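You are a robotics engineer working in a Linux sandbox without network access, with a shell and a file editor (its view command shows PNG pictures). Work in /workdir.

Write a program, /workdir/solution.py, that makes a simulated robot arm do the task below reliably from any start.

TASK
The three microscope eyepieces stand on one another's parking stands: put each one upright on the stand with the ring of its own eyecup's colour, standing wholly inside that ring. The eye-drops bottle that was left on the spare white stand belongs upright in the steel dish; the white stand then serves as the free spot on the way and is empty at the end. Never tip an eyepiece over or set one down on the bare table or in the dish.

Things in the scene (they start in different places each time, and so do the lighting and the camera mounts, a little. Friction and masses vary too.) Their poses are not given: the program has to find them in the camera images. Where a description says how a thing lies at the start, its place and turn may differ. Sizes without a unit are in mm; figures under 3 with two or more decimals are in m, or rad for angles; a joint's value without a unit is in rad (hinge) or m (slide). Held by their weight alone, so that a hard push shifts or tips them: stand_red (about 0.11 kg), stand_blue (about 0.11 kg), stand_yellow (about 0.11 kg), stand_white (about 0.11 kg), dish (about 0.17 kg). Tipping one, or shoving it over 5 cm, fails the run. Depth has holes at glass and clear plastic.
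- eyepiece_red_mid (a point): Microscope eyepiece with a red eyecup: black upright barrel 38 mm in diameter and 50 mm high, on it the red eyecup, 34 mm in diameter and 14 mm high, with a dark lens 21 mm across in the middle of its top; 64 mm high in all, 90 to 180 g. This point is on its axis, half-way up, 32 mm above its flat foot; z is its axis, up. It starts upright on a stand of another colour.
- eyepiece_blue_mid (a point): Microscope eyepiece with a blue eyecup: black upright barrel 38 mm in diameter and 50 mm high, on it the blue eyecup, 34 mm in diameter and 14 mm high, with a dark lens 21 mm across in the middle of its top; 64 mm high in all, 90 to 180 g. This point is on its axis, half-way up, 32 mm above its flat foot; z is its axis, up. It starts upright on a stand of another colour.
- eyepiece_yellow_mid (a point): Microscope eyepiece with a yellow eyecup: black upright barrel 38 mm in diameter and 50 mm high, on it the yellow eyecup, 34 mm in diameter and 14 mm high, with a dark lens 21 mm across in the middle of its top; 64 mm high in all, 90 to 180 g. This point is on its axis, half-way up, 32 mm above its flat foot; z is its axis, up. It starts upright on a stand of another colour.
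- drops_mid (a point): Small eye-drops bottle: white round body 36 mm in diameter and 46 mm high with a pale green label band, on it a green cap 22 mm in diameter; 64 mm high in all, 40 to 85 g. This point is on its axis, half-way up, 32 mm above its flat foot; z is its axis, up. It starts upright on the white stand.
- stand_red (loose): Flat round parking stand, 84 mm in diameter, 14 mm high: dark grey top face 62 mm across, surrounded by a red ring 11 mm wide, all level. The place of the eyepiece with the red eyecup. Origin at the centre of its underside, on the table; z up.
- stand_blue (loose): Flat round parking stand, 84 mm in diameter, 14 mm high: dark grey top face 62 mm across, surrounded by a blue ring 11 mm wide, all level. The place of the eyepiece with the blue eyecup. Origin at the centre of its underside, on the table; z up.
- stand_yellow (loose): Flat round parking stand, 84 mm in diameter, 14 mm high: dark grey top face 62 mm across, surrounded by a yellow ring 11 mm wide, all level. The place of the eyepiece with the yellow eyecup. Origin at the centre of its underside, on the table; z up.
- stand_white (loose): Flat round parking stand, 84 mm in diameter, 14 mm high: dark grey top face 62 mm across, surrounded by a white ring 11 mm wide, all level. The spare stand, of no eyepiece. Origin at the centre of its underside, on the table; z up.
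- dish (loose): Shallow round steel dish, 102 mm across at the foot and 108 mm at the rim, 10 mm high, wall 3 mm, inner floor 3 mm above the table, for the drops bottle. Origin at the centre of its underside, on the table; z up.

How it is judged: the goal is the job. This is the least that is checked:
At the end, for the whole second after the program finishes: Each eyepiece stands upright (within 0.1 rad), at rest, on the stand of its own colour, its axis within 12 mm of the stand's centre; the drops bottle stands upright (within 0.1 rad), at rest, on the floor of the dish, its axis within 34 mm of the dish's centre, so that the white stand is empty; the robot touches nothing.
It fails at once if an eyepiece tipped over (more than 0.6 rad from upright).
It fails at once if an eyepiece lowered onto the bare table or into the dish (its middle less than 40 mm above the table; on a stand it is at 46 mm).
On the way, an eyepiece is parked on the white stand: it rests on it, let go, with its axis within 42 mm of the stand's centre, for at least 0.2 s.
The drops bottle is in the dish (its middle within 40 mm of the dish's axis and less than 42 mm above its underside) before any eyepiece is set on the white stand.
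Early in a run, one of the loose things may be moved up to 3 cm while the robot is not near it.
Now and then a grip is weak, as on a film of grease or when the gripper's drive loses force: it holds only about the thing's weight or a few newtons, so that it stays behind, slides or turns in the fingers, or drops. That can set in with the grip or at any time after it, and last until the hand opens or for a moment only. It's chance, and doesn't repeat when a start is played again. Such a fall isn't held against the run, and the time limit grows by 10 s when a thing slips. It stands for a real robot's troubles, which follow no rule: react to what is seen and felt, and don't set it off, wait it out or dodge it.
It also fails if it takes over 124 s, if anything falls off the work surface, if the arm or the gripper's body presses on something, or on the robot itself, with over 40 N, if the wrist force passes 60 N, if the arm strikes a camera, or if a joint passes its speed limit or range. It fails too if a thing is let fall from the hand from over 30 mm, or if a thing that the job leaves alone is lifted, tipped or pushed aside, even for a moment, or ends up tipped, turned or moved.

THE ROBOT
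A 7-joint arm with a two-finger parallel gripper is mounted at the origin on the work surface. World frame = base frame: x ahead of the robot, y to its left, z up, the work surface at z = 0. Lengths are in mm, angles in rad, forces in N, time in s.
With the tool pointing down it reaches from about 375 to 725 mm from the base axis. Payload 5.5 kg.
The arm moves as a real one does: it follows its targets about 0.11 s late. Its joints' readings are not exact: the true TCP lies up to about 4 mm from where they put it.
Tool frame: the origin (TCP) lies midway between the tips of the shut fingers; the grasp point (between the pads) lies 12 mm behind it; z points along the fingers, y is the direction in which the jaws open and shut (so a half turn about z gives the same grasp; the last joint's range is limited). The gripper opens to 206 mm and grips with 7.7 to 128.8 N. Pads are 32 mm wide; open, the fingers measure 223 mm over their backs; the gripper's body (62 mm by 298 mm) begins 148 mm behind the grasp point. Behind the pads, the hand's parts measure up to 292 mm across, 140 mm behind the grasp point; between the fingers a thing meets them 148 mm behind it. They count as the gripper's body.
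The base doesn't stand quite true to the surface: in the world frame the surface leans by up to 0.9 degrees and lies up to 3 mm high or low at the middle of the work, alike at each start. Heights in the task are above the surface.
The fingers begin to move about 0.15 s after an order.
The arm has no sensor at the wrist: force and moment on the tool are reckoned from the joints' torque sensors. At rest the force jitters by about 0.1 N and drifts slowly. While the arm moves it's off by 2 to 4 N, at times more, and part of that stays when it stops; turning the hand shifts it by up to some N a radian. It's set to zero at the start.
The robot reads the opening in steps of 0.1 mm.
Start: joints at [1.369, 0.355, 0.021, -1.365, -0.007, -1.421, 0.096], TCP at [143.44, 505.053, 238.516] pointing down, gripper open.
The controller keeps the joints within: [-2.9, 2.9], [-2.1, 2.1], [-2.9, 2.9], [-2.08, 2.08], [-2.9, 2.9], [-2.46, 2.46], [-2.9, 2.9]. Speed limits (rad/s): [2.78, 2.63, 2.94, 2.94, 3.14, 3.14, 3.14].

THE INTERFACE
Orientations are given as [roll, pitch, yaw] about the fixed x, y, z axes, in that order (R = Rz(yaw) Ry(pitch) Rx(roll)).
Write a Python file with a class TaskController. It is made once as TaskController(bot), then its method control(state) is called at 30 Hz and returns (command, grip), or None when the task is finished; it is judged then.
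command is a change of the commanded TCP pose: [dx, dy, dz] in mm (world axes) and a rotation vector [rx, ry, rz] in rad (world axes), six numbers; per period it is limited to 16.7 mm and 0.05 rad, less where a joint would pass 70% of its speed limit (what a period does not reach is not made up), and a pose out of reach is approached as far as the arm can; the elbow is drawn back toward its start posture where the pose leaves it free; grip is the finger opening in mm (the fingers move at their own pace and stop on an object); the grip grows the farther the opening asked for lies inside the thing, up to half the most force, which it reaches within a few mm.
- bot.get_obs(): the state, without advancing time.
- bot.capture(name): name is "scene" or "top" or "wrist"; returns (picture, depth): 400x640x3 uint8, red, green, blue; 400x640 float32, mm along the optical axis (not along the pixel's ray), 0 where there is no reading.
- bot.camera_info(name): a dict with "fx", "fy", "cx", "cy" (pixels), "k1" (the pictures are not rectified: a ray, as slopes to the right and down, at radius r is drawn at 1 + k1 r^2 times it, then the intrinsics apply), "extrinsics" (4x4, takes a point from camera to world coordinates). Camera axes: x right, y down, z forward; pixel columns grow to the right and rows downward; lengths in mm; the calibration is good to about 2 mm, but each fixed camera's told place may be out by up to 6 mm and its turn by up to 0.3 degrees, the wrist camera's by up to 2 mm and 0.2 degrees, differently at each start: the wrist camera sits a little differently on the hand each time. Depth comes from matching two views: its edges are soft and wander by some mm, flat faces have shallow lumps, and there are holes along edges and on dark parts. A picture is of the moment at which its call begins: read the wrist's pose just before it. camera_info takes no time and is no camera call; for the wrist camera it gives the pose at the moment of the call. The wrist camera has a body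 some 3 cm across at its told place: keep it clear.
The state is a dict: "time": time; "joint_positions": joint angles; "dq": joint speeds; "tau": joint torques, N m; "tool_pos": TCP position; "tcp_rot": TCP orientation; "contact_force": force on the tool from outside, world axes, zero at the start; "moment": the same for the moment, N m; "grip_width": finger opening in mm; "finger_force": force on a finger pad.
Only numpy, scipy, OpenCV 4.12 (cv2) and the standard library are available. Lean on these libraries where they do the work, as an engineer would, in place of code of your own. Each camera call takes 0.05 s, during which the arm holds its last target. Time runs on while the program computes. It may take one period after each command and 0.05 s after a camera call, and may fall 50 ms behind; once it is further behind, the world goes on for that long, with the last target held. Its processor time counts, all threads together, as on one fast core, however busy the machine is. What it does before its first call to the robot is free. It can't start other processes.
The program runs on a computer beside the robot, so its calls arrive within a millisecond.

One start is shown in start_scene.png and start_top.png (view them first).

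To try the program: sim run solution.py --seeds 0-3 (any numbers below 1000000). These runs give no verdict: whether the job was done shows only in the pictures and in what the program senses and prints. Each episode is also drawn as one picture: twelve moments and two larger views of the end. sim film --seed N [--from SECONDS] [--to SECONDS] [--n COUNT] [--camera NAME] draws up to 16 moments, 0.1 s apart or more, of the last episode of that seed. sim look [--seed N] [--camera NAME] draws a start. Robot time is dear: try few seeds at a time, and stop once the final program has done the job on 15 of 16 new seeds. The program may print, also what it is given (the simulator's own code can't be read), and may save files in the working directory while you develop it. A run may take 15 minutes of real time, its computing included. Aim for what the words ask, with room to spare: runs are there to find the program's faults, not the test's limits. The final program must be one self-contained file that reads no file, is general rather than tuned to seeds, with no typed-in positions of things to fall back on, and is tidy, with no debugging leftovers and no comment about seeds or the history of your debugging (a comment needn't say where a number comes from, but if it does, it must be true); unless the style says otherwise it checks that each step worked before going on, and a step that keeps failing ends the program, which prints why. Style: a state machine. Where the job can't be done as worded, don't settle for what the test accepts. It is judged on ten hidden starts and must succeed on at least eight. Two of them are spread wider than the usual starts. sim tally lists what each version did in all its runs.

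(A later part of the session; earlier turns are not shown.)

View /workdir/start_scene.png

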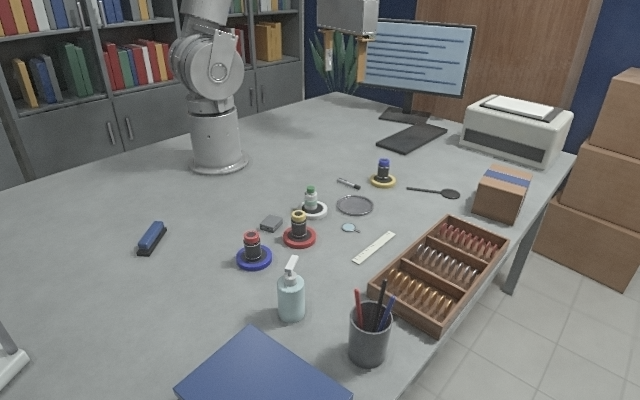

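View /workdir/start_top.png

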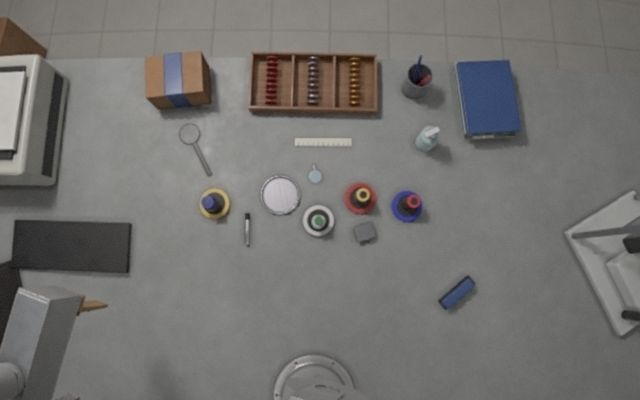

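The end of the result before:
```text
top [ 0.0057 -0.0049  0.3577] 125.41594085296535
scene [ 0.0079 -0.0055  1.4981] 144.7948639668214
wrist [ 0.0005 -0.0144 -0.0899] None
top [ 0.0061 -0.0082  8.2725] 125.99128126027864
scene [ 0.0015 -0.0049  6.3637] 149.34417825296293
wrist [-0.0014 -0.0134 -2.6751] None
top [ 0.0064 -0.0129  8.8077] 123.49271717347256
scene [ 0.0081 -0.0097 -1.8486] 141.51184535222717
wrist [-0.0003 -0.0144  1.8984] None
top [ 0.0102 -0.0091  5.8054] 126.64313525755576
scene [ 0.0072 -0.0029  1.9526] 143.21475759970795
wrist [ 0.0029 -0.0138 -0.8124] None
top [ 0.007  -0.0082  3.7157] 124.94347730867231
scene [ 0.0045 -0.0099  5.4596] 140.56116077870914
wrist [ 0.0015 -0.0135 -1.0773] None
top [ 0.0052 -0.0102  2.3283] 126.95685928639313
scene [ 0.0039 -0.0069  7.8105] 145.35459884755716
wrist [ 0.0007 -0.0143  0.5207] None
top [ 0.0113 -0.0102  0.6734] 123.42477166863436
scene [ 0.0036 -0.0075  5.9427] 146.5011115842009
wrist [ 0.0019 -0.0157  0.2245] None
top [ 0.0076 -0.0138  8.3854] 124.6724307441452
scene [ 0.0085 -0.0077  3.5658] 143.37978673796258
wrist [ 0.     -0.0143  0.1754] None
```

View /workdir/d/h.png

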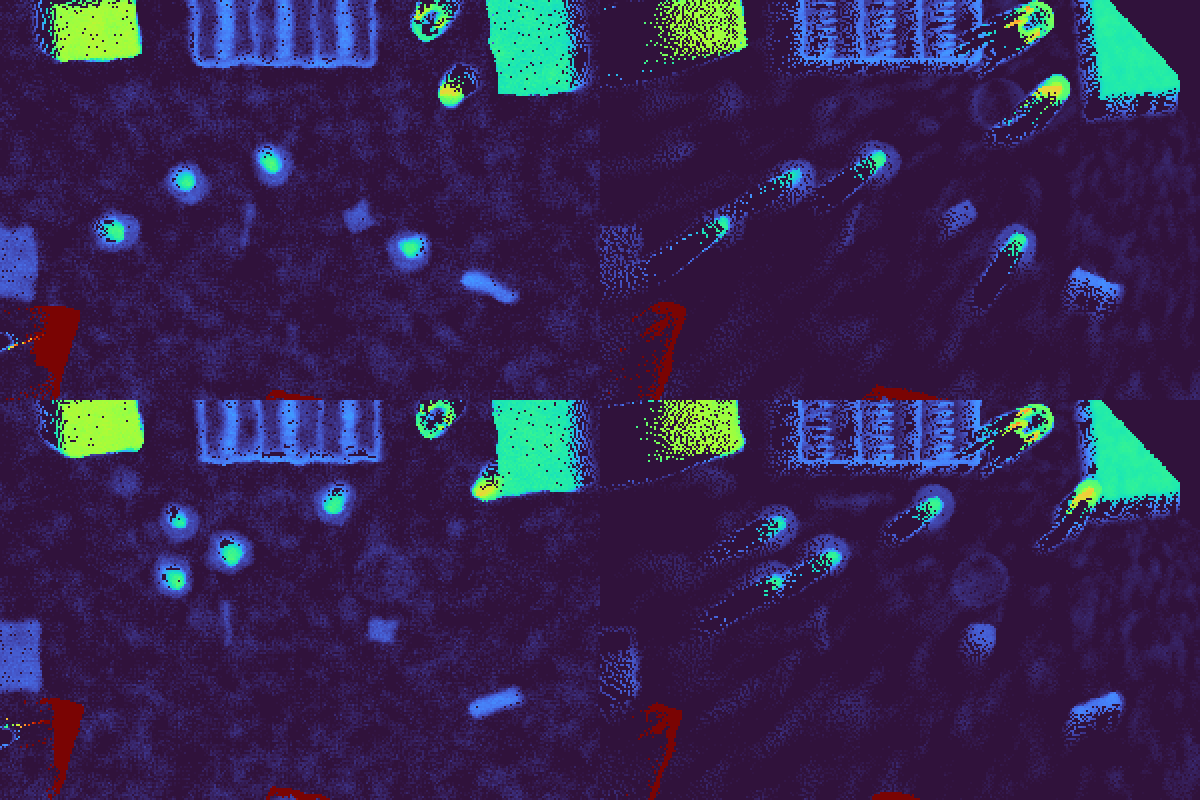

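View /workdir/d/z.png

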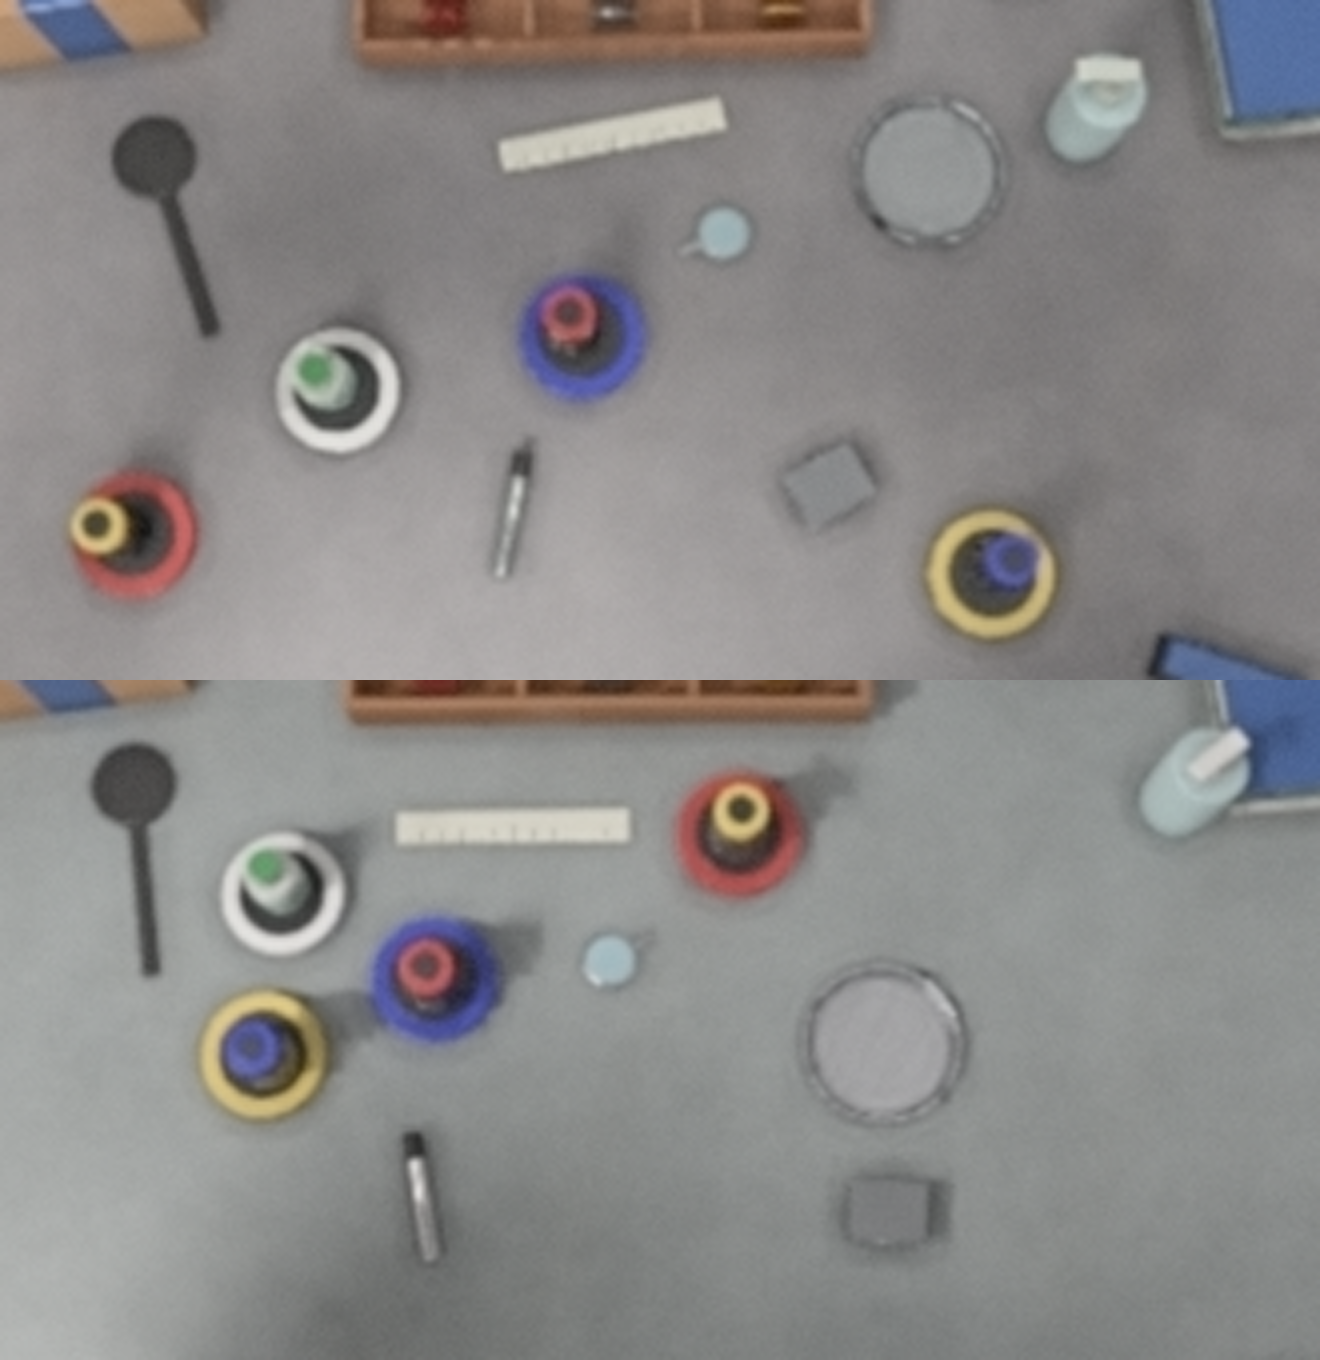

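```bash
cd /workdir; cat > vision.py <<'E'
import cv2
import numpy as np
from scipy.optimize import least_squares
from scipy.spatial.transform import Rotation

cv2.setNumThreads(1)

EYEPIECES = ("red", "blue", "yellow")
BOTTLE = "green"
HEIGHT = 64.0
STAND_TOP, DISH_FLOOR, DISH_RIM = 14.0, 3.0, 10.0
HUES = {"red": (-2, 14), "yellow": (46, 14), "green": (128, 32), "blue": (234, 20)}


def unit(angle):
    return np.stack([np.cos(angle), np.sin(angle)], axis=-1)


def colourfulness(rgb, colour):
    """Per pixel, how strongly the given colour shows (0 to 1)."""
    rgb = rgb.astype(np.float32) / 255
    hue, saturation, value = cv2.split(cv2.cvtColor(rgb, cv2.COLOR_RGB2HSV))
    if colour == "white":
        return value * (1 - saturation) * np.clip((0.35 - saturation) / 0.15, 0, 1)
    centre, width = HUES[colour]
    off = np.abs((hue - centre + 180) % 360 - 180)
    return saturation * np.clip(2 * (1.25 - off / width), 0, 1) * np.clip((value - 0.12) / 0.15, 0, 1)


class View:
    def __init__(self, info, rgb, depth):
        self.rgb, self.depth = rgb, depth
        self.k1 = info["k1"]
        self.focal = np.array([info["fx"], info["fy"]])
        self.centre = np.array([info["cx"], info["cy"]])
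        pose = np.asarray(info["extrinsics"], float)
        self.rot, self.origin = pose[:3, :3], pose[:3, 3]

    def project(self, points):
        local = (points - self.origin) @ self.rot
        slopes = local[..., :2] / local[..., 2:]
        bend = 1 + self.k1 * np.minimum((slopes ** 2).sum(-1, keepdims=True), 1.5)
        return (slopes * bend * self.focal + self.centre).astype(np.float32)

    def sample(self, xy, z):
        points = np.dstack([xy, np.broadcast_to(z, xy.shape[:2])])
        return cv2.remap(self.rgb, self.project(points), None, cv2.INTER_LINEAR, borderMode=cv2.BORDER_REPLICATE)

    def cloud(self, step=1):
        rows, cols = np.nonzero(self.depth[::step, ::step] > 0)
        rows, cols = rows * step, cols * step
        drawn = (np.column_stack([cols, rows]) - self.centre) / self.focal
        slopes = cv2.undistortPoints(drawn[:, None], np.eye(3), np.array([self.k1, 0, 0, 0]))[:, 0]
        local = np.column_stack([slopes, np.ones(len(rows))]) * self.depth[rows, cols, None]
        return local @ self.rot.T + self.origin, self.rgb[rows, cols]


def grid(low, high, cell):
    axes = [np.arange(a, b, cell) for a, b in zip(low, high)]
    return np.stack(np.meshgrid(*axes, indexing="ij"), axis=-1)


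def shifted(image, offset):
    shift = np.float32([[1, 0, -offset[1]], [0, 1, -offset[0]]])
    return cv2.warpAffine(image, shift, image.shape[::-1], borderMode=cv2.BORDER_REPLICATE)

SPOKES = unit(np.linspace(0, 2 * np.pi, 24, endpoint=False))

def ring_votes(strength, radii, contrast):
    votes = 0
    for spoke in SPOKES:
        inner, ring, outer = (shifted(strength, spoke * r) for r in radii)
        votes = votes + np.clip((ring - np.maximum(inner, outer)) / contrast, 0, 1)
    return votes / len(SPOKES)

def rim_votes(rgb, radius, width):
    grey = np.log(cv2.GaussianBlur(rgb.astype(np.float32).mean(2), (0, 0), 0.8) + 10)
    down, right = np.gradient(grey)
    votes = 0
    for x, y in SPOKES:
        across = np.abs(down * x + right * y) - np.abs(down * y - right * x)
        edge = np.clip(across / 0.025, 0, 1).astype(np.float32)
        votes = votes + sum(shifted(edge, np.array([x, y]) * (radius + d)) for d in (-width,-width/2, 0,width/2, width)) / 5
    return votes / len(SPOKES)
E
cat > t.py <<'E'
from vision import *
import pickle,glob,time
np.set_printoptions(precision=2,suppress=True)
for f in sorted(glob.glob('d/p_*.pkl')):
    d=pickle.load(open(f,'rb')); v=View(*d['top']); g=grid((100,-650),(830,650),2.5); t=time.time()
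    im=v.sample(g,17.); s=''
    for c in EYEPIECES+('white','dish'):
        V=rim_votes(im,51/2.5,4/2.5) if c=='dish' else ring_votes(colourfulness(im,c),np.array([26,36.5,47])/2.5,.12 if c=='white' else .25)
        i=np.unravel_index(V.argmax(),V.shape); b=V[i]; V[np.linalg.norm(g-g[i],axis=2)<60]=0; j=np.unravel_index(V.argmax(),V.shape)
        s+=f'{c} {g[i]} {b:.2f}/{V[j]:.2f} '
    print(s,g[j],round(time.time()-t,2))
E
python3 t.py
```

```text
red [437.5 365. ] 0.53/0.14 blue [570.  55.] 0.75/0.13 yellow [ 402.5 -225. ] 0.43/0.09 white [532.5 222.5] 0.99/0.37 dish [ 397.5 -217.5] 0.80/0.72  [537.5 217.5] 0.33
red [700. -70.] 0.63/0.15 blue [597.5 140. ] 0.89/0.13 yellow [547.5 257.5] 0.50/0.12 white [657.5 242.5] 1.00/0.27 dish [692.5 -70. ] 0.78/0.74  [542.5 250. ] 0.32
red [600.   17.5] 0.82/0.17 blue [377.5 335. ] 0.67/0.15 yellow [ 470.  -217.5] 0.74/0.09 white [ 567.5 -140. ] 1.00/0.28 dish [637.5 167.5] 0.86/0.81  [590.   17.5] 0.32
red [585. 260.] 0.59/0.18 blue [ 670. -115.] 0.80/0.15 yellow [542.5 -82.5] 0.61/0.10 white [ 435.  -272.5] 0.99/0.29 dish [540. -85.] 0.80/0.79  [462.5 132.5] 0.32
red [ 420. -155.] 0.81/0.13 blue [670.  50.] 0.86/0.13 yellow [522.5 395. ] 0.30/0.13 white [ 587.5 -227.5] 1.00/0.33 dish [520.    2.5] 0.84/0.73  [ 420. -150.] 0.32
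red [625.  152.5] 0.58/0.13 blue [620. -70.] 0.71/0.14 yellow [450.  35.] 0.61/0.14 white [530. 240.] 1.00/0.36 dish [ 517.5 -340. ] 0.86/0.79  [447.5  32.5] 0.31
red [577.5 310. ] 0.55/0.16 blue [505. -90.] 0.90/0.13 yellow [ 700.  -112.5] 0.53/0.12 white [ 387.5 -162.5] 1.00/0.39 dish [570. 145.] 0.85/0.77  [497.5 -87.5] 0.33
red [ 335. -320.] 0.63/0.19 blue [612.5 235. ] 0.67/0.13 yellow [480.  -12.5] 0.74/0.12 white [ 522.5 -147.5] 1.00/0.34 dish [482.5 -10. ] 0.80/0.75  [420.  242.5] 0.34
```

```bash
cd /workdir; sed -i 's|return saturation \* np.clip(2 \* (1.25 - off / width), 0, 1).*|return saturation * value * np.clip(2 * (1.25 - off / width), 0, 1)|' vision.py
cat > probe2.py <<'E'
import sys; sys.path.insert(0,'/workdir')
exec(open('/workdir/vision.py').read())
import pickle,time
def down(y): return Rotation.from_euler('xyz',[np.pi,0,y])
class TaskController:
    def __init__(s,bot):
        s.bot=bot; s.g=None; s.grip=70; s.log=[]; s.ims=[]
    def control(s,st):
        s.st=st
        if s.g is None: s.g=s.run()
        try: c=next(s.g)
        except StopIteration:
            pickle.dump((s.log,s.ims),open('d/q_%d.pkl'%time.time_ns(),'wb')); return None
        s.log.append((st,s.p.copy(),s.grip)); return c,s.grip
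    def cap(s,tag,c='wrist'):
        st=s.bot.get_obs(); d=(s.bot.camera_info(c),)+tuple(s.bot.capture(c)); s.ims.append((tag,st,d)); return View(*d)
    def step(s,p,yaw):
        R=down(yaw); c=np.r_[p-s.p,(R*s.R.inv()).as_rotvec()]; s.p=np.array(p); s.R=R; s.yaw=yaw; return c
    def move(s,p,yaw,T,w=.4):
        pol=lambda p,y:np.array([np.hypot(*p[:2]),np.arctan2(p[1],p[0]),p[2],y])
        a,b=pol(s.p,s.yaw),pol(np.array(p),yaw); n=int(T*30)
        for i in range(1,n+1):
            u=(1-np.cos(np.pi*i/n))/2; q=a+(b-a)*u
            yield s.step(np.r_[q[0]*unit(q[1]),q[2]],q[3])
        yield from s.wait(w)
    def wait(s,t):
        for _ in range(int(t*30)): yield np.zeros(6)
    def run(s):
        s.p=np.array(s.st['tool_pos']); s.R=Rotation.from_euler('xyz',s.st['tcp_rot']); s.yaw=s.st['tcp_rot'][2]
        v=s.cap('top','top'); g=grid((100,-650),(830,650),2.5); im=v.sample(g,17.); P={}
        for c in EYEPIECES+('white','dish'):
            V=rim_votes(im,51/2.5,4/2.5) if c=='dish' else ring_votes(colourfulness(im,c),np.array([26,36.5,47])/2.5,.12)
            for q in P.values(): V[np.linalg.norm(g-q,axis=2)<80]=0
            i=np.unravel_index(V.argmax(),V.shape); P[c]=g[i]; print(c,g[i],V[i])
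        for c in ('dish','red','yellow','white','blue'):
            az=np.arctan2(P[c][1],P[c][0])
            yield from s.move(np.r_[P[c]-50*unit(az),150],az,2.)
            if c=='white': continue_=0
            yield from s.move(np.r_[P[c]-50*unit(az),115],az,.5)
            v=s.cap(c)
        pts,col=v.cloud(); 
        k=max(EYEPIECES,key=lambda k:((colourfulness(col[None],k)[0]>.15)&(pts[:,2]>65)&(np.linalg.norm(pts[:,:2]-P[c],axis=1)<40)).sum())
        m=(colourfulness(col[None],k)[0]>.15)&(pts[:,2]>65)&(np.linalg.norm(pts[:,:2]-P[c],axis=1)<40)
        xy=pts[m,:2].mean(0); z=np.median(pts[m,2]); print(k,xy,z)
        yield from s.move(np.r_[xy,115],az,.7); s.cap('over')
        yield from s.move(np.r_[xy,z-52],az,1.2); s.cap('down')
        s.grip=25; yield from s.wait(1.2); s.cap('grip')
        yield from s.move(np.r_[xy,115],az,1.2); s.cap('up')
        yield from s.move(np.r_[xy-50*unit(az),115],az,.8); s.cap('held')
        yield from s.move(np.r_[xy,z-44],az,1.5); s.cap('low'); f0=s.st['contact_force'][2]
        for i in range(45):
            yield s.step(s.p-[0,0,.33],az)
            if s.st['contact_force'][2]-f0>6: break
        yield from s.wait(.5); s.grip=70; yield from s.wait(1)
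        yield from s.move(np.r_[xy,115],az,1.); s.cap('after')
E
sim run probe2.py --seeds 0-1
cat > v3.py <<'E'
import pickle,glob,cv2,numpy as np
np.set_printoptions(precision=2,suppress=True,linewidth=160)
f=sorted(glob.glob('d/q_*.pkl'))[0]; log,ims=pickle.load(open(f,'rb'))
o=[i[2][1][:290,120:520,::-1] for i in ims[1:13]]
cv2.imwrite('d/w.png',np.vstack([np.hstack(o[i:i+4]) for i in range(0,12,4)]))
def cm(z):
    m=cv2.applyColorMap(np.clip((z-150)/250*255,0,255).astype('u1'),cv2.COLORMAP_TURBO); m[z==0]=0; return m
o=[cm(i[2][2][:290,120:520]) for i in ims[1:13]]
cv2.imwrite('d/wd.png',np.vstack([np.hstack(o[i:i+4]) for i in range(0,12,4)]))
for i,(st,p,g) in enumerate(log):
    if (i<120 and i%6==0) or (st['time']>18 and i%3==0): print(round(st['time'],2),p,st['tool_pos']-p,st['contact_force'],g,st['grip_width'],round(st['finger_force'],1))
E
python3 v3.py
```

View /workdir/d/w.png

View /workdir/d/wd.png

```text
seed 0: stopped at 19.04 s: the force at the wrist passed 60 N (19.04 s, 0.36 s of it while the program computed)
  peaks (forces smoothed over 0.04 s; joint_speed as a share of its limit): {'wrist_N': 63.17, 'joint_speed': 0.28}
  printed:
    red [700.  -67.5] 0.90286946
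    blue [595. 140.] 1.0
    yellow [545. 255.] 0.9933861
    white [657.5 242.5] 1.0
    dish [ 557.5 -165. ] 0.7396993
    red [582.84585794 134.85256924] 74.29378694053264
seed 1: ran (31.72 s, 0.27 s of it while the program computed)
  peaks (forces smoothed over 0.04 s; joint_speed as a share of its limit): {'wrist_N': 3.43, 'joint_speed': 0.28}
  printed:
    red [437.5 362.5] 0.7916667
    blue [570.  55.] 0.84512585
    yellow [ 402.5 -222.5] 0.9190397
    white [532.5 222.5] 0.9910423
    dish [ 677.5 -180. ] 0.68501335
    red [569.74946278  53.1718231 ] 75.14181973951108
seed 0 drawn, picture: /workdir/pics/film_10_0.png
seed 1 drawn, picture: /workdir/pics/film_10_1.png
2 run
0.0 [143.87 504.6  238.04] [-0.56  0.07  0.06] [0. 0. 0.] 70 205.547 0.0
0.52 [170.5  500.58 235.17] [-24.61   4.06   3.4 ] [-3.82  0.74  0.28] 70 200.09 0.0
0.72 [234.23 485.12 228.28] [-48.16  13.1    7.37] [-3.59  1.14 -0.98] 70 152.689 0.0
0.92 [326.23 447.01 218.04] [-64.92  29.44   9.01] [-2.94  3.25  0.72] 70 101.54299999999999 0.0
1.12 [430.27 376.08 205.45] [-78.23  56.31  11.29] [-0.51  1.84 -0.67] 70 70.83399999999999 0.0
1.32 [525.26 271.16 191.74] [-94.98  98.97  14.93] [-1.75  1.79  1.42] 70 69.978 0.0
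1.52 [593.13 144.4  178.26] [-102.    147.16   19.21] [-2.16  0.92 -0.21] 70 69.978 0.0
1.72 [627.33  17.76 166.33] [-93.56 183.88  24.1 ] [-2.68  1.58  0.12] 70 69.978 0.0
1.92 [635.03 -85.83 157.11] [-83.2  188.81  23.49] [-2.9   1.1   1.08] 70 69.978 0.0
2.12 [ 631.29 -149.95  151.5 ] [-78.76 160.51  19.53] [-3.72 -1.28 -0.45] 70 69.978 0.0
2.32 [ 629.18 -167.16  150.  ] [-82.12 126.23  15.3 ] [-5.02  0.42 -0.57] 70 69.978 0.0
2.52 [ 629.18 -167.16  150.  ] [-83.36 124.09  14.97] [-5.02  1.6  -0.63] 70 69.978 0.0
2.72 [ 629.18 -167.16  149.62] [-83.08 128.42  15.92] [-4.77  1.87 -0.9 ] 70 69.978 0.0
2.92 [ 629.18 -167.16  134.33] [-82.3  125.89  28.14] [-5.57  1.99  0.18] 70 69.978 0.0
3.12 [ 629.18 -167.16  116.51] [-83.19 125.5   28.63] [-4.32  1.87  1.06] 70 69.978 0.0
3.32 [ 629.18 -167.16  115.  ] [-86.05 125.41  14.35] [-4.81  1.5  -0.26] 70 69.978 0.0
3.52 [ 629.18 -167.16  115.  ] [-84.03 125.12  13.22] [-4.77  2.04  0.63] 70 69.978 0.0
3.77 [ 629.47 -160.25  115.38] [-84.39 118.56  14.05] [-4.75  2.   -0.85] 70 69.978 0.0
3.97 [ 629.82 -125.01  117.34] [-84.12  94.01  13.67] [-4.64 -1.78 -0.39] 70 69.978 0.0
4.17 [625.74 -64.21 120.79] [-79.08  81.15  12.75] [-4.08 -0.63 -0.17] 70 69.978 0.0
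18.07 [569.75  53.17 115.  ] [-82.99 125.97  14.57] [-4.47  1.62  0.36] 70 69.978 0.0
18.17 [569.75  53.17 114.83] [-83.32 126.2   14.46] [-4.01  1.31  0.6 ] 70 69.978 0.0
18.32 [569.75  53.17 112.23] [-84.1  125.6   17.17] [-3.61  0.91  0.78] 70 69.978 0.0
18.42 [569.75  53.17 106.69] [-85.38 124.72  21.98] [-3.96  1.06  1.48] 70 69.978 0.0
18.52 [569.75  53.17  98.59] [-84.67 125.01  27.47] [-4.15  1.05  2.17] 70 69.978 0.0
18.62 [569.75  53.17  88.48] [-83.31 125.44  31.47] [-3.77  0.65  2.12] 70 69.978 0.0
18.72 [569.75  53.17  77.05] [-83.41 124.95  32.27] [-2.95 -0.33  1.19] 70 69.978 0.0
18.82 [569.75  53.17  65.07] [-83.82 124.22  31.48] [-3.24  0.28  0.69] 70 69.978 0.0
18.92 [569.75  53.17  53.36] [-83.94 123.56  30.36] [-3.15 -0.41  1.58] 70 69.978 0.0
19.02 [569.75  53.17  42.73] [-84.08 123.79  28.85] [-3.39 -0.78  1.03] 70 69.978 0.0
19.12 [569.75  53.17  33.89] [-84.26 124.34  26.63] [-3.49 -0.37  0.63] 70 69.978 0.0
19.22 [569.75  53.17  27.45] [-84.32 124.61  23.67] [-3.31 -0.13  1.  ] 70 69.978 0.0
19.32 [569.75  53.17  23.84] [-84.35 124.76  20.11] [-2.62  0.31  0.32] 70 69.978 0.0
19.42 [569.75  53.17  23.14] [-84.31 124.88  16.41] [-2.36 -0.05 -0.17] 70 69.978 0.0
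19.52 [569.75  53.17  23.14] [-84.18 125.03  15.02] [-2.66 -0.59  0.31] 70 69.978 0.0
19.62 [569.75  53.17  23.14] [-83.98 125.26  14.99] [-2.73 -0.6   0.67] 70 69.978 0.0
19.72 [569.75  53.17  23.14] [-83.95 125.44  14.94] [-3.   -0.63  0.61] 70 69.978 0.0
19.82 [569.75  53.17  23.14] [-83.94 125.6   14.88] [-2.99 -0.82  0.52] 25 69.978 0.0
19.97 [569.75  53.17  23.14] [-83.99 125.73  14.8 ] [-2.84 -0.86  0.43] 25 69.978 0.0
20.07 [569.75  53.17  23.14] [-84.39 125.63  14.59] [-3.12 -1.16  0.13] 25 64.414 0.0
20.17 [569.75  53.17  23.14] [-84.67 125.64  14.41] [-2.93 -0.92  0.09] 25 42.265 0.0
20.27 [569.75  53.17  23.14] [-84.75 125.75  14.34] [-2.92 -0.88  0.07] 25 27.285 0.0
20.37 [569.75  53.17  23.14] [-84.8  125.84  14.28] [-2.9  -0.85 -0.04] 25 25.252 0.0
20.47 [569.75  53.17  23.14] [-84.77 125.69  14.24] [-2.82 -0.9  -0.1 ] 25 25.038 0.0
20.57 [569.75  53.17  23.14] [-84.66 125.33  14.22] [-2.75 -0.89  0.16] 25 25.038 0.0
20.67 [569.75  53.17  23.14] [-84.5  125.25  14.46] [-2.79 -1.13 -0.01] 25 25.038 0.0
20.77 [569.75  53.17  23.14] [-84.25 125.28  14.88] [-3.62 -1.4   0.31] 25 25.038 0.0
20.87 [569.75  53.17  23.14] [-83.79 125.43  15.15] [-3.29 -1.35 -0.14] 25 25.038 0.0
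20.97 [569.75  53.17  23.14] [-83.76 125.41  15.22] [-3.34 -1.27 -0.23] 25 25.038 0.0
21.07 [569.75  53.17  23.32] [-83.78 125.38  15.03] [-3.39 -1.29 -0.11] 25 25.038 0.0
21.22 [569.75  53.17  25.91] [-83.75 125.36  12.49] [-3.32 -1.43 -0.32] 25 25.038 0.0
21.32 [569.75  53.17  31.45] [-83.21 125.54   7.91] [-3.1  -0.79 -0.9 ] 25 25.038 0.0
21.42 [569.75  53.17  39.55] [-85.61 124.39   3.2 ] [-3.41 -0.47 -1.38] 25 25.038 0.0
21.52 [569.75  53.17  49.66] [-86.39 124.05   0.72] [-3.95  0.19 -1.62] 25 25.038 0.0
21.62 [569.75  53.17  61.1 ] [-84.42 124.97   0.23] [-3.34 -0.01 -1.16] 25 25.038 0.0
21.72 [569.75  53.17  73.07] [-83.29 125.54   0.28] [-3.76  0.54 -1.12] 25 25.038 0.0
21.82 [569.75  53.17  84.78] [-83.32 125.56   0.62] [-2.72  1.28 -0.64] 25 25.038 0.0
21.92 [569.75  53.17  95.41] [-83.48 125.49   1.77] [-4.41  0.41 -0.59] 25 25.038 0.0
22.02 [569.75  53.17 104.25] [-83.39 125.53   3.94] [-4.05  0.09 -1.59] 25 25.038 0.0
22.12 [569.75  53.17 110.7 ] [-83.25 125.58   6.92] [-3.31  0.52 -1.  ] 25 25.038 0.0
22.22 [569.75  53.17 114.3 ] [-83.23 125.58  10.42] [-3.35  0.25 -0.73] 25 25.038 0.0
22.32 [569.75  53.17 115.  ] [-83.32 125.54  14.03] [-3.22  0.07 -0.21] 25 25.038 0.0
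22.42 [569.75  53.17 115.  ] [-83.54 125.44  15.36] [-3.17  0.42 -0.43] 25 25.038 0.0
22.52 [569.75  53.17 115.  ] [-83.66 125.4   15.34] [-3.24  0.34 -0.66] 25 25.038 0.0
22.62 [569.75  53.17 115.  ] [-83.61 125.42  15.31] [-3.3   0.48 -0.63] 25 25.038 0.0
22.72 [569.54  53.15 115.  ] [-83.34 125.48  15.28] [-3.34  0.5  -0.55] 25 25.038 0.0
22.87 [566.42  52.85 115.  ] [-80.15 125.85  15.31] [-3.24  0.57 -0.81] 25 25.038 0.0
22.97 [560.01  52.23 115.  ] [-74.69 126.04  15.99] [-1.96  1.59 -0.  ] 25 25.038 0.0
23.07 [551.31  51.39 115.  ] [-72.45 125.05  15.81] [-2.59  1.34  1.22] 25 25.038 0.0
23.17 [541.62  50.45 115.  ] [-71.67 125.44  15.08] [-2.24  1.21  0.14] 25 25.038 0.0
23.27 [532.42  49.57 115.  ] [-72.61 124.57  15.1 ] [-1.74  0.77 -0.08] 25 25.038 0.0
23.37 [525.12  48.86 115.  ] [-74.67 124.29  15.53] [-2.6  -0.17  0.3 ] 25 25.038 0.0
23.47 [520.83  48.45 115.  ] [-78.44 125.12  15.71] [-2.35  0.87  0.22] 25 25.038 0.0
23.57 [519.98  48.37 115.  ] [-82.83 125.34  15.68] [-2.91  1.34 -0.08] 25 25.038 0.0
23.67 [519.98  48.37 115.  ] [-84.46 125.39  15.59] [-2.5   1.08 -0.04] 25 25.038 0.0
23.77 [519.98  48.37 115.  ] [-84.27 125.49  15.59] [-1.92  1.08 -0.08] 25 25.038 0.0
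23.87 [519.98  48.37 115.  ] [-84.29 125.53  15.59] [-1.93  1.02  0.05] 25 25.038 0.0
23.97 [520.04  48.38 114.9 ] [-84.37 125.43  15.68] [-1.82  1.17 -0.02] 25 25.038 0.0
24.12 [520.94  48.46 113.38] [-85.2  125.27  17.22] [-2.06  0.98 -0.21] 25 25.038 0.0
24.22 [522.89  48.65 110.09] [-86.32 125.57  20.22] [-2.81  1.06  0.66] 25 25.038 0.0
24.32 [525.8   48.93 105.19] [-87.77 126.08  22.6 ] [-3.86  0.85  1.5 ] 25 25.038 0.0
24.42 [529.54  49.29  98.89] [-89.31 125.85  23.8 ] [-4.41  1.58  1.2 ] 25 25.038 0.0
24.52 [533.96  49.72  91.45] [-90.28 124.44  24.61] [-3.77  1.36  0.45] 25 25.038 0.0
24.62 [538.85  50.19  83.21] [-90.31 122.88  25.59] [-3.67  0.61  0.87] 25 25.038 0.0
24.72 [544.    50.68  74.53] [-90.25 122.47  26.28] [-4.18  1.09  1.6 ] 25 25.038 0.0
24.82 [549.19  51.18  65.79] [-90.43 123.39  26.34] [-4.14  0.4   0.96] 25 25.038 0.0
24.92 [554.19  51.67  57.36] [-90.42 124.05  25.9 ] [-3.63  0.6   1.01] 25 25.038 0.0
25.02 [558.78  52.11  49.62] [-89.99 124.24  25.05] [-3.16  0.49  0.83] 25 25.038 0.0
25.12 [562.77  52.5   42.91] [-89.24 124.36  23.81] [-2.83  0.8   1.  ] 25 25.038 0.0
25.22 [565.97  52.81  37.51] [-88.3  124.62  22.19] [-3.55  1.37  1.81] 25 25.038 0.0
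25.32 [568.25  53.03  33.67] [-87.19 124.89  20.26] [-3.34  1.26  1.34] 25 25.038 0.0
25.42 [569.51  53.15  31.55] [-85.94 125.14  18.12] [-3.85  0.74  0.88] 25 25.038 0.0
25.52 [569.75  53.17  31.14] [-84.66 125.35  15.94] [-3.6   1.    0.47] 25 25.038 0.0
25.62 [569.75  53.17  31.14] [-84.14 125.45  15.13] [-3.56  0.86  0.56] 25 25.038 0.0
25.72 [569.75  53.17  31.14] [-84.09 125.48  15.13] [-3.66  0.91  0.72] 25 25.038 0.0
25.82 [569.75  53.17  31.14] [-84.06 125.49  15.14] [-3.66  0.86  0.78] 25 25.038 0.0
25.92 [569.75  53.17  30.81] [-84.05 125.49  15.47] [-3.63  0.89  0.76] 25 25.038 0.0
26.07 [569.75  53.17  29.82] [-83.87 125.57  16.45] [-3.81  0.62  0.62] 25 25.038 0.0
26.17 [569.75  53.17  28.83] [-82.97 125.96  17.42] [-4.3   0.86  0.52] 25 25.038 0.0
26.27 [569.75  53.17  27.84] [-82.24 126.26  17.85] [-3.99  0.75  0.23] 25 25.038 0.0
26.37 [569.75  53.17  26.85] [-81.73 126.46  17.83] [-3.83  0.86  0.11] 25 25.038 0.0
26.47 [569.75  53.17  25.86] [-81.57 126.46  17.67] [-3.59  0.63  0.25] 25 25.038 0.0
26.57 [569.75  53.17  24.87] [-82.51 125.99  17.16] [-3.13  0.56  0.06] 25 25.038 0.0
26.67 [569.75  53.17  23.88] [-83.42 125.49  16.72] [-2.95  0.37  0.54] 25 25.038 0.0
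26.77 [569.75  53.17  22.89] [-83.66 125.32  16.6 ] [-2.99  0.24  0.88] 25 25.038 0.0
26.87 [569.75  53.17  21.9 ] [-83.59 125.31  16.62] [-2.92  0.18  1.  ] 25 25.038 0.0
26.97 [569.75  53.17  20.91] [-83.61 125.25  16.61] [-3.22  0.18  0.47] 25 25.038 0.0
27.07 [569.75  53.17  19.92] [-83.68 125.17  16.57] [-3.07  0.29  0.73] 25 25.038 0.0
27.17 [569.75  53.17  18.93] [-83.71 125.11  16.54] [-3.14 -0.19  0.64] 25 25.038 0.0
27.27 [569.75  53.17  17.94] [-83.7  125.05  16.54] [-3.09 -0.03  0.25] 25 25.038 0.0
27.37 [569.75  53.17  16.95] [-83.66 125.01  16.54] [-3.24  0.09  0.29] 25 25.038 0.0
27.47 [569.75  53.17  16.29] [-83.68 125.05  16.2 ] [-3.27 -0.14  0.07] 25 25.038 0.0
27.57 [569.75  53.17  16.29] [-83.93 125.28  15.26] [-3.49  0.09  0.06] 25 25.038 0.0
27.67 [569.75  53.17  16.29] [-84.1  125.26  14.99] [-3.36 -0.02  0.37] 25 25.038 0.0
27.77 [569.75  53.17  16.29] [-84.1  125.32  14.99] [-3.38  0.05  0.42] 25 25.038 0.0
27.87 [569.75  53.17  16.29] [-84.13 125.35  14.97] [-3.34  0.09  0.3 ] 25 25.038 0.0
27.97 [569.75  53.17  16.29] [-84.15 125.39  14.98] [-3.3   0.12  0.32] 70 25.038 0.0
28.07 [569.75  53.17  16.29] [-84.16 125.42  14.97] [-3.26  0.03  0.38] 70 25.038 0.0
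28.17 [569.75  53.17  16.29] [-84.17 125.44  14.97] [-3.22  0.24  0.41] 70 30.602 0.0
28.27 [569.75  53.17  16.29] [-84.18 125.45  14.96] [-3.19  0.2   0.42] 70 52.751 0.0
28.37 [569.75  53.17  16.29] [-84.19 125.47  14.96] [-3.1  -0.05  0.23] 70 67.731 0.0
28.47 [569.75  53.17  16.29] [-84.2  125.48  14.96] [-3.08 -0.06  0.31] 70 69.764 0.0
28.57 [569.75  53.17  16.29] [-84.2  125.49  14.96] [-3.13 -0.13  0.3 ] 70 69.978 0.0
28.67 [569.75  53.17  16.29] [-84.2  125.51  14.96] [-3.16 -0.11  0.22] 70 69.978 0.0
28.77 [569.75  53.17  16.29] [-84.17 125.35  14.98] [-3.04  0.01  0.16] 70 69.978 0.0
28.87 [569.75  53.17  16.29] [-84.06 124.88  15.05] [-3.15  0.16  0.08] 70 69.978 0.0
28.97 [569.75  53.17  16.56] [-84.02 124.68  14.8 ] [-3.05  0.36 -0.32] 70 69.978 0.0
29.07 [569.75  53.17  20.56] [-84.   124.67  10.81] [-3.01  0.52 -0.25] 70 69.978 0.0
29.17 [569.75  53.17  28.97] [-84.26 124.57   2.55] [-2.11  1.05 -1.45] 70 69.978 0.0
29.27 [569.75  53.17  40.97] [-87.16 123.58  -4.58] [-3.71  0.16 -3.25] 70 69.978 0.0
29.37 [569.75  53.17  55.38] [-86.46 124.68  -6.56] [-4.04  0.46 -1.87] 70 69.978 0.0
29.47 [569.75  53.17  70.8 ] [-84.53 126.53  -5.88] [-2.76  1.17 -0.83] 70 69.978 0.0
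29.57 [569.75  53.17  85.72] [-83.94 127.06  -4.69] [-2.35  1.02 -0.42] 70 69.978 0.0
29.67 [569.75  53.17  98.67] [-83.76 126.75  -2.18] [-2.4   0.5  -0.84] 70 69.978 0.0
29.77 [569.75  53.17 108.39] [-83.38 126.6    2.17] [-4.31 -0.16 -1.18] 70 69.978 0.0
29.87 [569.75  53.17 113.92] [-82.94 126.04   7.95] [-2.94 -0.17 -0.32] 70 69.978 0.0
29.97 [569.75  53.17 115.  ] [-83.13 126.65  13.74] [-3.36  0.51  0.04] 70 69.978 0.0
30.07 [569.75  53.17 115.  ] [-83.72 127.43  15.66] [-3.74  0.28 -0.26] 70 69.978 0.0
30.17 [569.75  53.17 115.  ] [-83.83 126.89  15.6 ] [-3.76  0.34 -0.77] 70 69.978 0.0
30.27 [569.75  53.17 115.  ] [-83.55 126.05  15.6 ] [-3.56  0.92 -0.78] 70 69.978 0.0
```

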